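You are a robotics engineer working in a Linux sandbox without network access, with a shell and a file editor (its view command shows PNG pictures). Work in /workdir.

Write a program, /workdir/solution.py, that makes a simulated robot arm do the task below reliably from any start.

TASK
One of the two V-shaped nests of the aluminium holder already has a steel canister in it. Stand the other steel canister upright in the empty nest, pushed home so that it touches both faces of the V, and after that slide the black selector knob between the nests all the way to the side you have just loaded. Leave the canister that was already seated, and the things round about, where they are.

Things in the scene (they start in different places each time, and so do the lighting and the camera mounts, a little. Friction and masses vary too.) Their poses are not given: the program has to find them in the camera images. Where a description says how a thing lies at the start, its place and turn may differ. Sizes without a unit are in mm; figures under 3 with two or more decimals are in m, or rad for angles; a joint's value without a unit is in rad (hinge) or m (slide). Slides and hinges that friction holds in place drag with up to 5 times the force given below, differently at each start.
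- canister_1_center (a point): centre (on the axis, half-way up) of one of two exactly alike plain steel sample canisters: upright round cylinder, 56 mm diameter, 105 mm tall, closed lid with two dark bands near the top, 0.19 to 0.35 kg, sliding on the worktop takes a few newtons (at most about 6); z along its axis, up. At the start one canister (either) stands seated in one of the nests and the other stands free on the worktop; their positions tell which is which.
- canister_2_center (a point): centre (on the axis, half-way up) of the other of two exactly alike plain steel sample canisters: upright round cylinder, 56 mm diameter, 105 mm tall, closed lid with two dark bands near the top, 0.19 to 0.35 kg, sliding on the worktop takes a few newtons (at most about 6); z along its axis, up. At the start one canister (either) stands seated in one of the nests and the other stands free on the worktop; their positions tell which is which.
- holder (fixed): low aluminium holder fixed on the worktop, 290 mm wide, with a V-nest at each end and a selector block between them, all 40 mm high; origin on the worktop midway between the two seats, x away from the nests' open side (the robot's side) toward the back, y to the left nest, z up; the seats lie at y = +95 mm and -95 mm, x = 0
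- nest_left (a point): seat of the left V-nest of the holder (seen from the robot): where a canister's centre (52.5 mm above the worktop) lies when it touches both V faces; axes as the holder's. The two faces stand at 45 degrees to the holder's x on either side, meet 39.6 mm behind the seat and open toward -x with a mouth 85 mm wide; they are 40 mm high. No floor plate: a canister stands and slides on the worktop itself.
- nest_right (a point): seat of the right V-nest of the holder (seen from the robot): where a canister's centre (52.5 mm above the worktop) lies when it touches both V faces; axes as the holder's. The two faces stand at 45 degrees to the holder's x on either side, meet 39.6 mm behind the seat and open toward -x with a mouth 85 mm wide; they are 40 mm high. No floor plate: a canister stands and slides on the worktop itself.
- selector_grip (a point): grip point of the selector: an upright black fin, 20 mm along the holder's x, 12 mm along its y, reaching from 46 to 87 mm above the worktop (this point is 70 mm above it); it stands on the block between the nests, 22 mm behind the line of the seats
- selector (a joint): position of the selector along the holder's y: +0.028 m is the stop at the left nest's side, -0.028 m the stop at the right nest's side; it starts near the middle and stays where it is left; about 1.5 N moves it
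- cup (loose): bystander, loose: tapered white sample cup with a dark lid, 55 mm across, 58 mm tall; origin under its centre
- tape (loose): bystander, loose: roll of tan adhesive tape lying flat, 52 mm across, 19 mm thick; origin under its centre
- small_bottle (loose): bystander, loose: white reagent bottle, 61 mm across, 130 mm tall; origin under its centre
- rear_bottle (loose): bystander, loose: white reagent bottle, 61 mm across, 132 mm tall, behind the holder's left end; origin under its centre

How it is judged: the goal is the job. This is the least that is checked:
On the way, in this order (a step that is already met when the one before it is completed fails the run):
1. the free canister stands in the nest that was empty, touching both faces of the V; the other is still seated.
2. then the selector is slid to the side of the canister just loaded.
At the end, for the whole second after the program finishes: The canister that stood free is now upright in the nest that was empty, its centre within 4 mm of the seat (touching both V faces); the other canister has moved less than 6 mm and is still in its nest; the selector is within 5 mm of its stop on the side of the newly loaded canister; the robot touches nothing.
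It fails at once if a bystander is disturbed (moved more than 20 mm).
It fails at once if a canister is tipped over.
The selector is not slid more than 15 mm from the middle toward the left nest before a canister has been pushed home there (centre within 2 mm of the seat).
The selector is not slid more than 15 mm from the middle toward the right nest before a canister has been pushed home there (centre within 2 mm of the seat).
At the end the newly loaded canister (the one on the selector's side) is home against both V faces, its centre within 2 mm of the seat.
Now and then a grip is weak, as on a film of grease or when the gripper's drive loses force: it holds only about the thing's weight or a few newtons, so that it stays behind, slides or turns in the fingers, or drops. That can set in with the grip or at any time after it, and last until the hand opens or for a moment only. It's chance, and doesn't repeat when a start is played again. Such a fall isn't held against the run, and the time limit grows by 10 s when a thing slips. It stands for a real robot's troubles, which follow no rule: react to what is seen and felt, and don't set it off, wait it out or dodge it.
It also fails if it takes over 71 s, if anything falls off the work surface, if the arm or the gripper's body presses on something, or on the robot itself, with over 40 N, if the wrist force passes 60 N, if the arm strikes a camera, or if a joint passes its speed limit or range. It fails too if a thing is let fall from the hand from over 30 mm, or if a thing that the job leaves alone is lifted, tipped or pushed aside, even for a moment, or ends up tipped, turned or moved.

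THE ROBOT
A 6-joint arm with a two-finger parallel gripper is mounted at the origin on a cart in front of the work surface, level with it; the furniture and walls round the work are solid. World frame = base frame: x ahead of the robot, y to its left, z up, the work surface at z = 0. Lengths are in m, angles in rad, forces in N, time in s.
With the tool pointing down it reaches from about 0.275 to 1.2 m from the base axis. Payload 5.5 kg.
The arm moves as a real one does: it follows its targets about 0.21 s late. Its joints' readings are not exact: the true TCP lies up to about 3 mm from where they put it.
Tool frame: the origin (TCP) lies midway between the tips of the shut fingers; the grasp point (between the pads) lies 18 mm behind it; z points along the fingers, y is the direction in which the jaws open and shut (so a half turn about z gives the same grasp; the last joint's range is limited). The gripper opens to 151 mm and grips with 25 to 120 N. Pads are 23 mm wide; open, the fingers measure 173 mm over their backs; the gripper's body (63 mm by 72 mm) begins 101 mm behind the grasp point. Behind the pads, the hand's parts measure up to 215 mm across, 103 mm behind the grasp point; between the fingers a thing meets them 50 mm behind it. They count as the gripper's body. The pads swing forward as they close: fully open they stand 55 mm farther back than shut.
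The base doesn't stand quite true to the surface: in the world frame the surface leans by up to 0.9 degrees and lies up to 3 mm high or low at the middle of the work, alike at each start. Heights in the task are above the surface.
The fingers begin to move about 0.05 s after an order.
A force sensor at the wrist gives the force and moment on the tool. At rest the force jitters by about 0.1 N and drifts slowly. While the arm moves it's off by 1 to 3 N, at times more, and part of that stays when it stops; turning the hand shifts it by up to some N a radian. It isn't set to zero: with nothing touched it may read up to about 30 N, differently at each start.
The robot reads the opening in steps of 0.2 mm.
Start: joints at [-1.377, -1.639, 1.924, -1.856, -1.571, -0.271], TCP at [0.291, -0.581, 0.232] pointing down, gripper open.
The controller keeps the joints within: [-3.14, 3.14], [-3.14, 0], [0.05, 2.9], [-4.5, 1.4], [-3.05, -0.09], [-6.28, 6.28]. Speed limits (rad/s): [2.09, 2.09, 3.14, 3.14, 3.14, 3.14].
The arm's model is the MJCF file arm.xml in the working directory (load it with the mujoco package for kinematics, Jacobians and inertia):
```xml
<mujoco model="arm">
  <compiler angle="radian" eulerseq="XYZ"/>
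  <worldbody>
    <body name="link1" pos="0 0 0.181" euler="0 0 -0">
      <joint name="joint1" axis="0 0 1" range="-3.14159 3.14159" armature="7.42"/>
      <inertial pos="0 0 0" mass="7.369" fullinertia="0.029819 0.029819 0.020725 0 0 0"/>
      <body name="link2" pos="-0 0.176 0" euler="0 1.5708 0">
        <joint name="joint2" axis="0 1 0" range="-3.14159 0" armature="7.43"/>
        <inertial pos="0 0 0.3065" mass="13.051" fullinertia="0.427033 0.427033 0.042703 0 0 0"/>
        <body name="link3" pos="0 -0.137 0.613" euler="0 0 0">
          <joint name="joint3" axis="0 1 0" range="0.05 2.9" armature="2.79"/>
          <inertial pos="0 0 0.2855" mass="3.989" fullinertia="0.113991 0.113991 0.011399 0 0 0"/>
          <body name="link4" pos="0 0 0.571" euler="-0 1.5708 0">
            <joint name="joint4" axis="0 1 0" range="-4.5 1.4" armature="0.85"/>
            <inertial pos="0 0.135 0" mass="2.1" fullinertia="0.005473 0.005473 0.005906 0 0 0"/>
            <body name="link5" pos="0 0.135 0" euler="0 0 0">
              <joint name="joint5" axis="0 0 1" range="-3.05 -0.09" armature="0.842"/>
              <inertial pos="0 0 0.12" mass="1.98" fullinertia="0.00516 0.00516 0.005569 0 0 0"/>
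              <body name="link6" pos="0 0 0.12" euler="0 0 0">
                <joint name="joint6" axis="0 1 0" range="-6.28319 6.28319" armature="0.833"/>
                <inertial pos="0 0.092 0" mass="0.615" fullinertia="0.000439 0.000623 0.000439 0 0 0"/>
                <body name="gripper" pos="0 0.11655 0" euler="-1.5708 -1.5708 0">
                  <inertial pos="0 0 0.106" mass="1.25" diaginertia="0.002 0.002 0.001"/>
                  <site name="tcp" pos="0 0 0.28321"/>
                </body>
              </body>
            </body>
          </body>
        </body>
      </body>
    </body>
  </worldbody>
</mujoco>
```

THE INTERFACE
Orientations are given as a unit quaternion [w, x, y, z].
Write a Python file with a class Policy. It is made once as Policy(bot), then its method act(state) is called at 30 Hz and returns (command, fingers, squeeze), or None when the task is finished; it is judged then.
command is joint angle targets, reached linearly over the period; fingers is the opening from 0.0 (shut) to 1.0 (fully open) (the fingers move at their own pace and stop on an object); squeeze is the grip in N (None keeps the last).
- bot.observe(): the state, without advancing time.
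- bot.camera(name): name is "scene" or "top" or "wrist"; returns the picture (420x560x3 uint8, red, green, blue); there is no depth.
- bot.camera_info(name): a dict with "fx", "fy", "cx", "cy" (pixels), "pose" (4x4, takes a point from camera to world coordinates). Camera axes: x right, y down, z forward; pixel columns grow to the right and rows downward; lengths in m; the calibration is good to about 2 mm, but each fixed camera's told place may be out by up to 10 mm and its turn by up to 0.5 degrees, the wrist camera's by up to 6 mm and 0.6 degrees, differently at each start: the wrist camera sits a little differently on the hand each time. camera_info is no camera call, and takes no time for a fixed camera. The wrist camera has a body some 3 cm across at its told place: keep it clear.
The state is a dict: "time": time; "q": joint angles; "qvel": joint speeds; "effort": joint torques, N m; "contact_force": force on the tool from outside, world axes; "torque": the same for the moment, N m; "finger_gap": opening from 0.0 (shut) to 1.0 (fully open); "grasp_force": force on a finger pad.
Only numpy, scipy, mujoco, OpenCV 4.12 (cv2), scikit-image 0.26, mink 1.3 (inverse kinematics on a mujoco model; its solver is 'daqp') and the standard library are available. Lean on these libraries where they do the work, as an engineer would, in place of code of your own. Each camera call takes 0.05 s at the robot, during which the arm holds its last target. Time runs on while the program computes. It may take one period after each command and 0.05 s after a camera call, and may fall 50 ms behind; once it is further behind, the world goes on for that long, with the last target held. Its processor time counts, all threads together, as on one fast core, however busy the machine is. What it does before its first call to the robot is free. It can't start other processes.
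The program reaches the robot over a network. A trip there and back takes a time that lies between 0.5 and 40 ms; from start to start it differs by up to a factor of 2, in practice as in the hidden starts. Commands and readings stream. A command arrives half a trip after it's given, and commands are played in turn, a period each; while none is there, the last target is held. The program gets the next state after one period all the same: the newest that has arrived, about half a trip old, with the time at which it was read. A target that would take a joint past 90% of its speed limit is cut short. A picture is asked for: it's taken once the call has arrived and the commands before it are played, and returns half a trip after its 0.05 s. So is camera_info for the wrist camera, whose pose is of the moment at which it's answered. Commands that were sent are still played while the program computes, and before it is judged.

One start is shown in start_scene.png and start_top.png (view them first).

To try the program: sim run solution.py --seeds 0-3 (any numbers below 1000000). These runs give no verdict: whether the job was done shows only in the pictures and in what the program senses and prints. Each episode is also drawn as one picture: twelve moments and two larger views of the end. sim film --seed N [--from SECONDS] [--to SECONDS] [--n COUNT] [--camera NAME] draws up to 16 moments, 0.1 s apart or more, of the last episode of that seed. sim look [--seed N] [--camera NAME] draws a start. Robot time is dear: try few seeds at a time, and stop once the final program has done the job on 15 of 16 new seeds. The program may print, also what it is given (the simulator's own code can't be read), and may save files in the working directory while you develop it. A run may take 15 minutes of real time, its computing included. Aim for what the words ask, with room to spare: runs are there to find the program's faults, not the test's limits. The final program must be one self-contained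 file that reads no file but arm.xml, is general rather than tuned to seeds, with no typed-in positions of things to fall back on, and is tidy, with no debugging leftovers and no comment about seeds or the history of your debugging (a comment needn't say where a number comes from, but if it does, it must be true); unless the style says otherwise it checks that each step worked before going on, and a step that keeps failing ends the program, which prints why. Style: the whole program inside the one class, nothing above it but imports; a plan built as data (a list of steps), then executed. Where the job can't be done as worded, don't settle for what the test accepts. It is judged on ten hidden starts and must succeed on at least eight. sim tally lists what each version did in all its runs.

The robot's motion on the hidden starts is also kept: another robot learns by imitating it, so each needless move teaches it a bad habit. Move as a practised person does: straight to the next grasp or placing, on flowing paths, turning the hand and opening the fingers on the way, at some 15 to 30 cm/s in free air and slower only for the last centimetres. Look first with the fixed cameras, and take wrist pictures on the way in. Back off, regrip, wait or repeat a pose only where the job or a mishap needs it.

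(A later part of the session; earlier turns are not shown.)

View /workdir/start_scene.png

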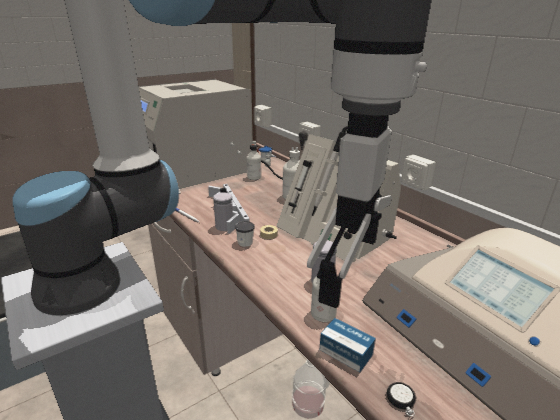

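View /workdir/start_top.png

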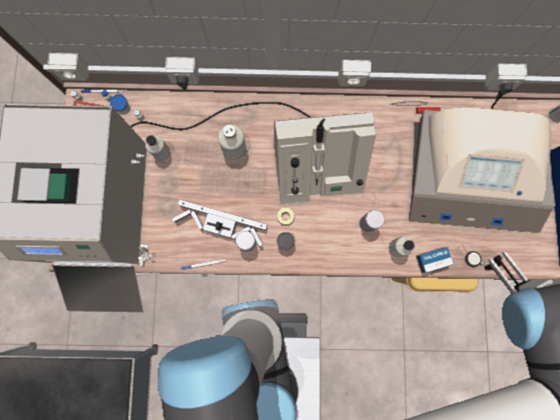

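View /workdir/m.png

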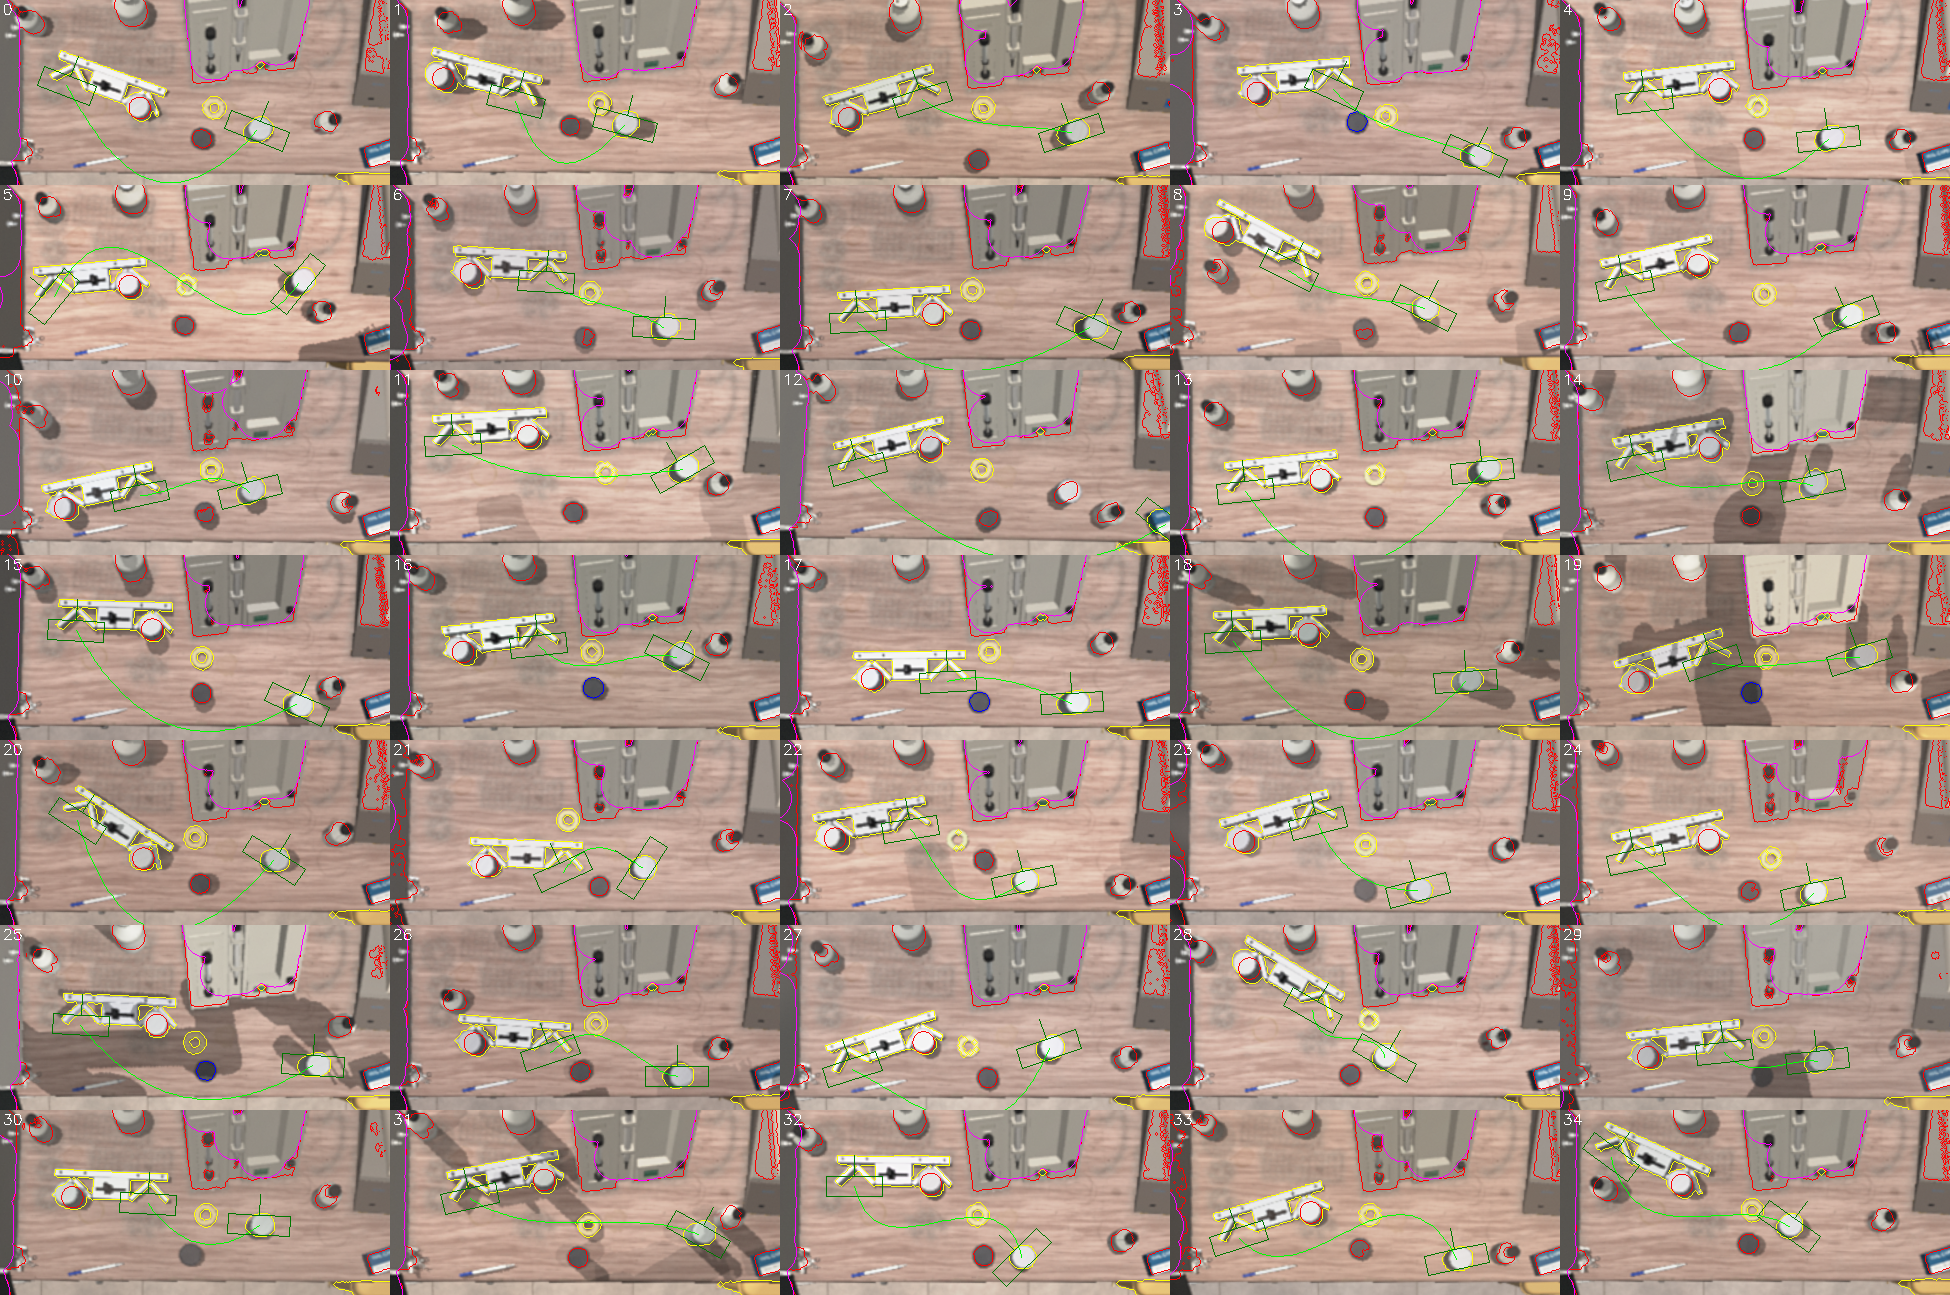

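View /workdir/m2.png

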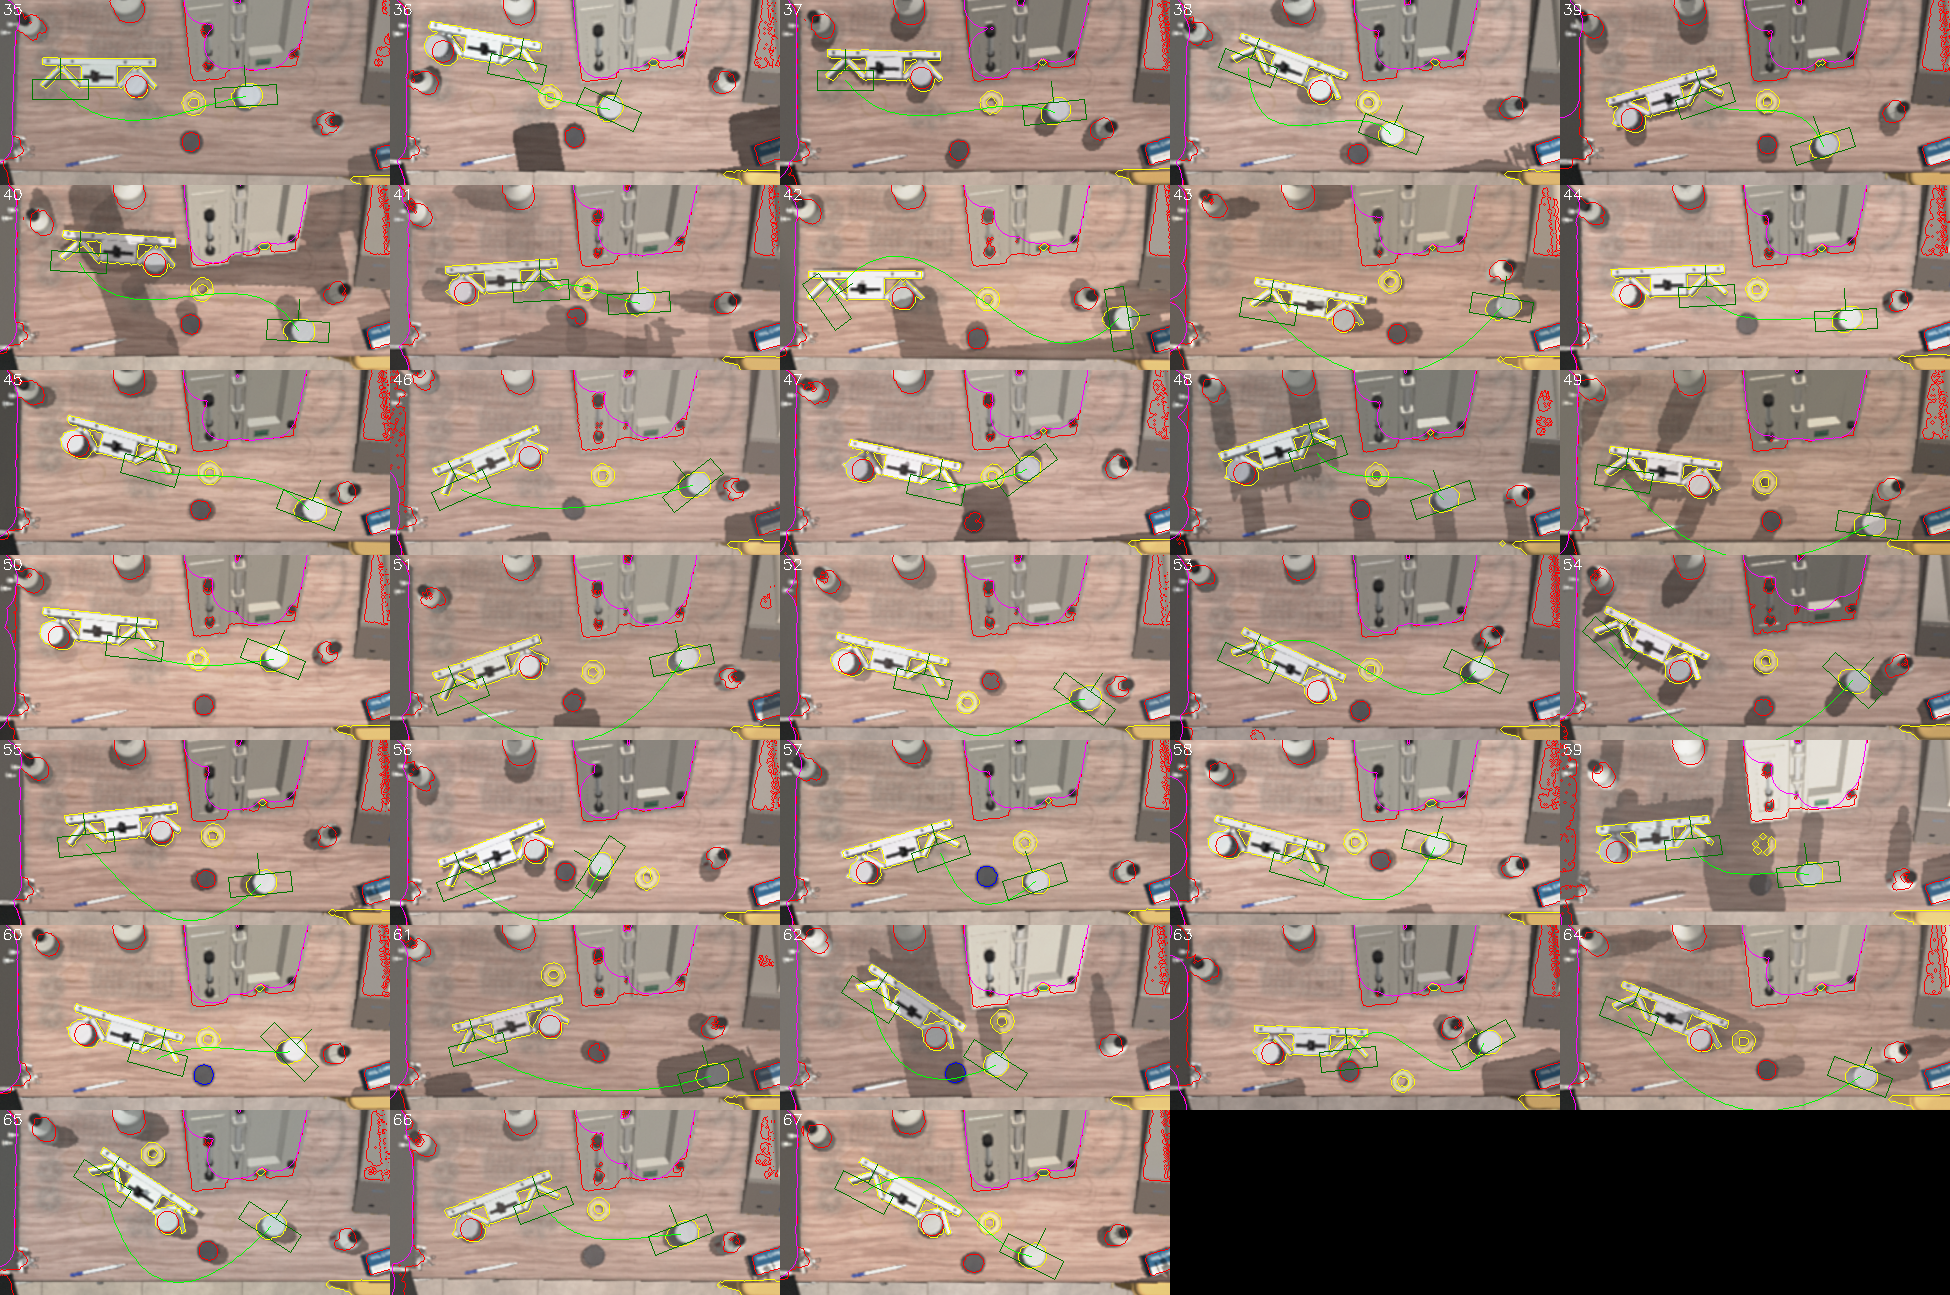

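```bash
cd /workdir; python - <<'E'
exec(open('off.py').read().split('R=[]')[0])
R=[]
for k in [0,5,6,12,23,24,29,44,54,59,61,66,42,14,40]:
    p=Policy(Bot(D[k]));top=p.look('top');r=p.flatten(top,top['red'],0)
    next(p.survey())
    print(k,np.percentile(r,[10,25,50,65,82]).round(3),np.median(r[20:55,120:330],axis=1).round(2)[::2])
    w=np.percentile(r,82)
    R.append(cv2.applyColorMap(np.clip((r/w+.3)/1.5*255,0,255).astype('u1'),cv2.COLORMAP_TURBO)[::-1,::-1][30:225,40:440])
cv2.imwrite('m.png',cv2.resize(np.vstack([np.hstack(R[i:i+3]) for i in range(0,15,3)]),None,fx=1.5,fy=1.5))
E
```

View /workdir/m.png

```text
0 [0.023 0.037 0.098 0.154 0.175] [0.09 0.09 0.09 0.09 0.09 0.09 0.09 0.09 0.12 0.18 0.18 0.17 0.18 0.18
 0.18 0.17 0.17 0.18]
5 [0.019 0.052 0.114 0.165 0.189] [0.07 0.07 0.07 0.07 0.07 0.07 0.07 0.13 0.21 0.2  0.18 0.2  0.21 0.2
 0.18 0.18 0.2  0.2 ]
6 [0.035 0.047 0.11  0.156 0.175] [0.1  0.1  0.1  0.1  0.1  0.1  0.09 0.12 0.17 0.18 0.18 0.18 0.18 0.18
 0.17 0.17 0.18 0.18]
12 [0.015 0.027 0.088 0.145 0.165] [0.08 0.08 0.08 0.08 0.08 0.08 0.08 0.08 0.12 0.17 0.16 0.17 0.17 0.17
 0.17 0.16 0.16 0.17]
23 [0.019 0.034 0.094 0.144 0.168] [0.07 0.07 0.07 0.08 0.08 0.08 0.08 0.08 0.08 0.14 0.17 0.17 0.17 0.17
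 0.17 0.17 0.16 0.16]
24 [0.033 0.051 0.111 0.157 0.181] [0.08 0.08 0.08 0.08 0.08 0.08 0.08 0.08 0.08 0.14 0.18 0.19 0.18 0.19
 0.19 0.18 0.18 0.18]
29 [0.02  0.03  0.089 0.137 0.156] [0.08 0.08 0.08 0.08 0.08 0.08 0.08 0.07 0.08 0.13 0.15 0.15 0.15 0.16
 0.16 0.15 0.15 0.16]
44 [0.028 0.04  0.106 0.155 0.179] [0.09 0.09 0.1  0.09 0.1  0.1  0.1  0.1  0.1  0.15 0.18 0.18 0.18 0.18
 0.18 0.18 0.18 0.18]
54 [0.035 0.046 0.103 0.151 0.172] [0.09 0.09 0.09 0.09 0.09 0.09 0.09 0.09 0.1  0.16 0.17 0.17 0.17 0.18
 0.18 0.17 0.17 0.17]
59 [0.018 0.037 0.095 0.138 0.159] [0.08 0.08 0.08 0.08 0.09 0.08 0.09 0.08 0.09 0.15 0.16 0.16 0.16 0.16
 0.17 0.16 0.15 0.16]
61 [0.037 0.048 0.108 0.155 0.176] [0.09 0.09 0.09 0.09 0.09 0.09 0.1  0.09 0.1  0.16 0.18 0.18 0.18 0.18
 0.18 0.18 0.18 0.18]
66 [0.026 0.037 0.09  0.142 0.164] [0.08 0.08 0.08 0.08 0.08 0.08 0.08 0.08 0.08 0.09 0.12 0.16 0.16 0.16
 0.17 0.17 0.17 0.16]
42 [0.04  0.06  0.131 0.176 0.197] [0.08 0.08 0.08 0.08 0.08 0.08 0.08 0.09 0.18 0.19 0.19 0.19 0.2  0.19
 0.19 0.19 0.19 0.2 ]
14 [0.015 0.033 0.094 0.149 0.17 ] [0.08 0.08 0.08 0.08 0.08 0.08 0.08 0.08 0.09 0.17 0.17 0.17 0.17 0.17
 0.18 0.17 0.17 0.17]
40 [0.032 0.052 0.112 0.17  0.192] [0.07 0.08 0.08 0.07 0.08 0.08 0.08 0.08 0.08 0.16 0.2  0.19 0.19 0.19
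 0.2  0.19 0.19 0.19]
```

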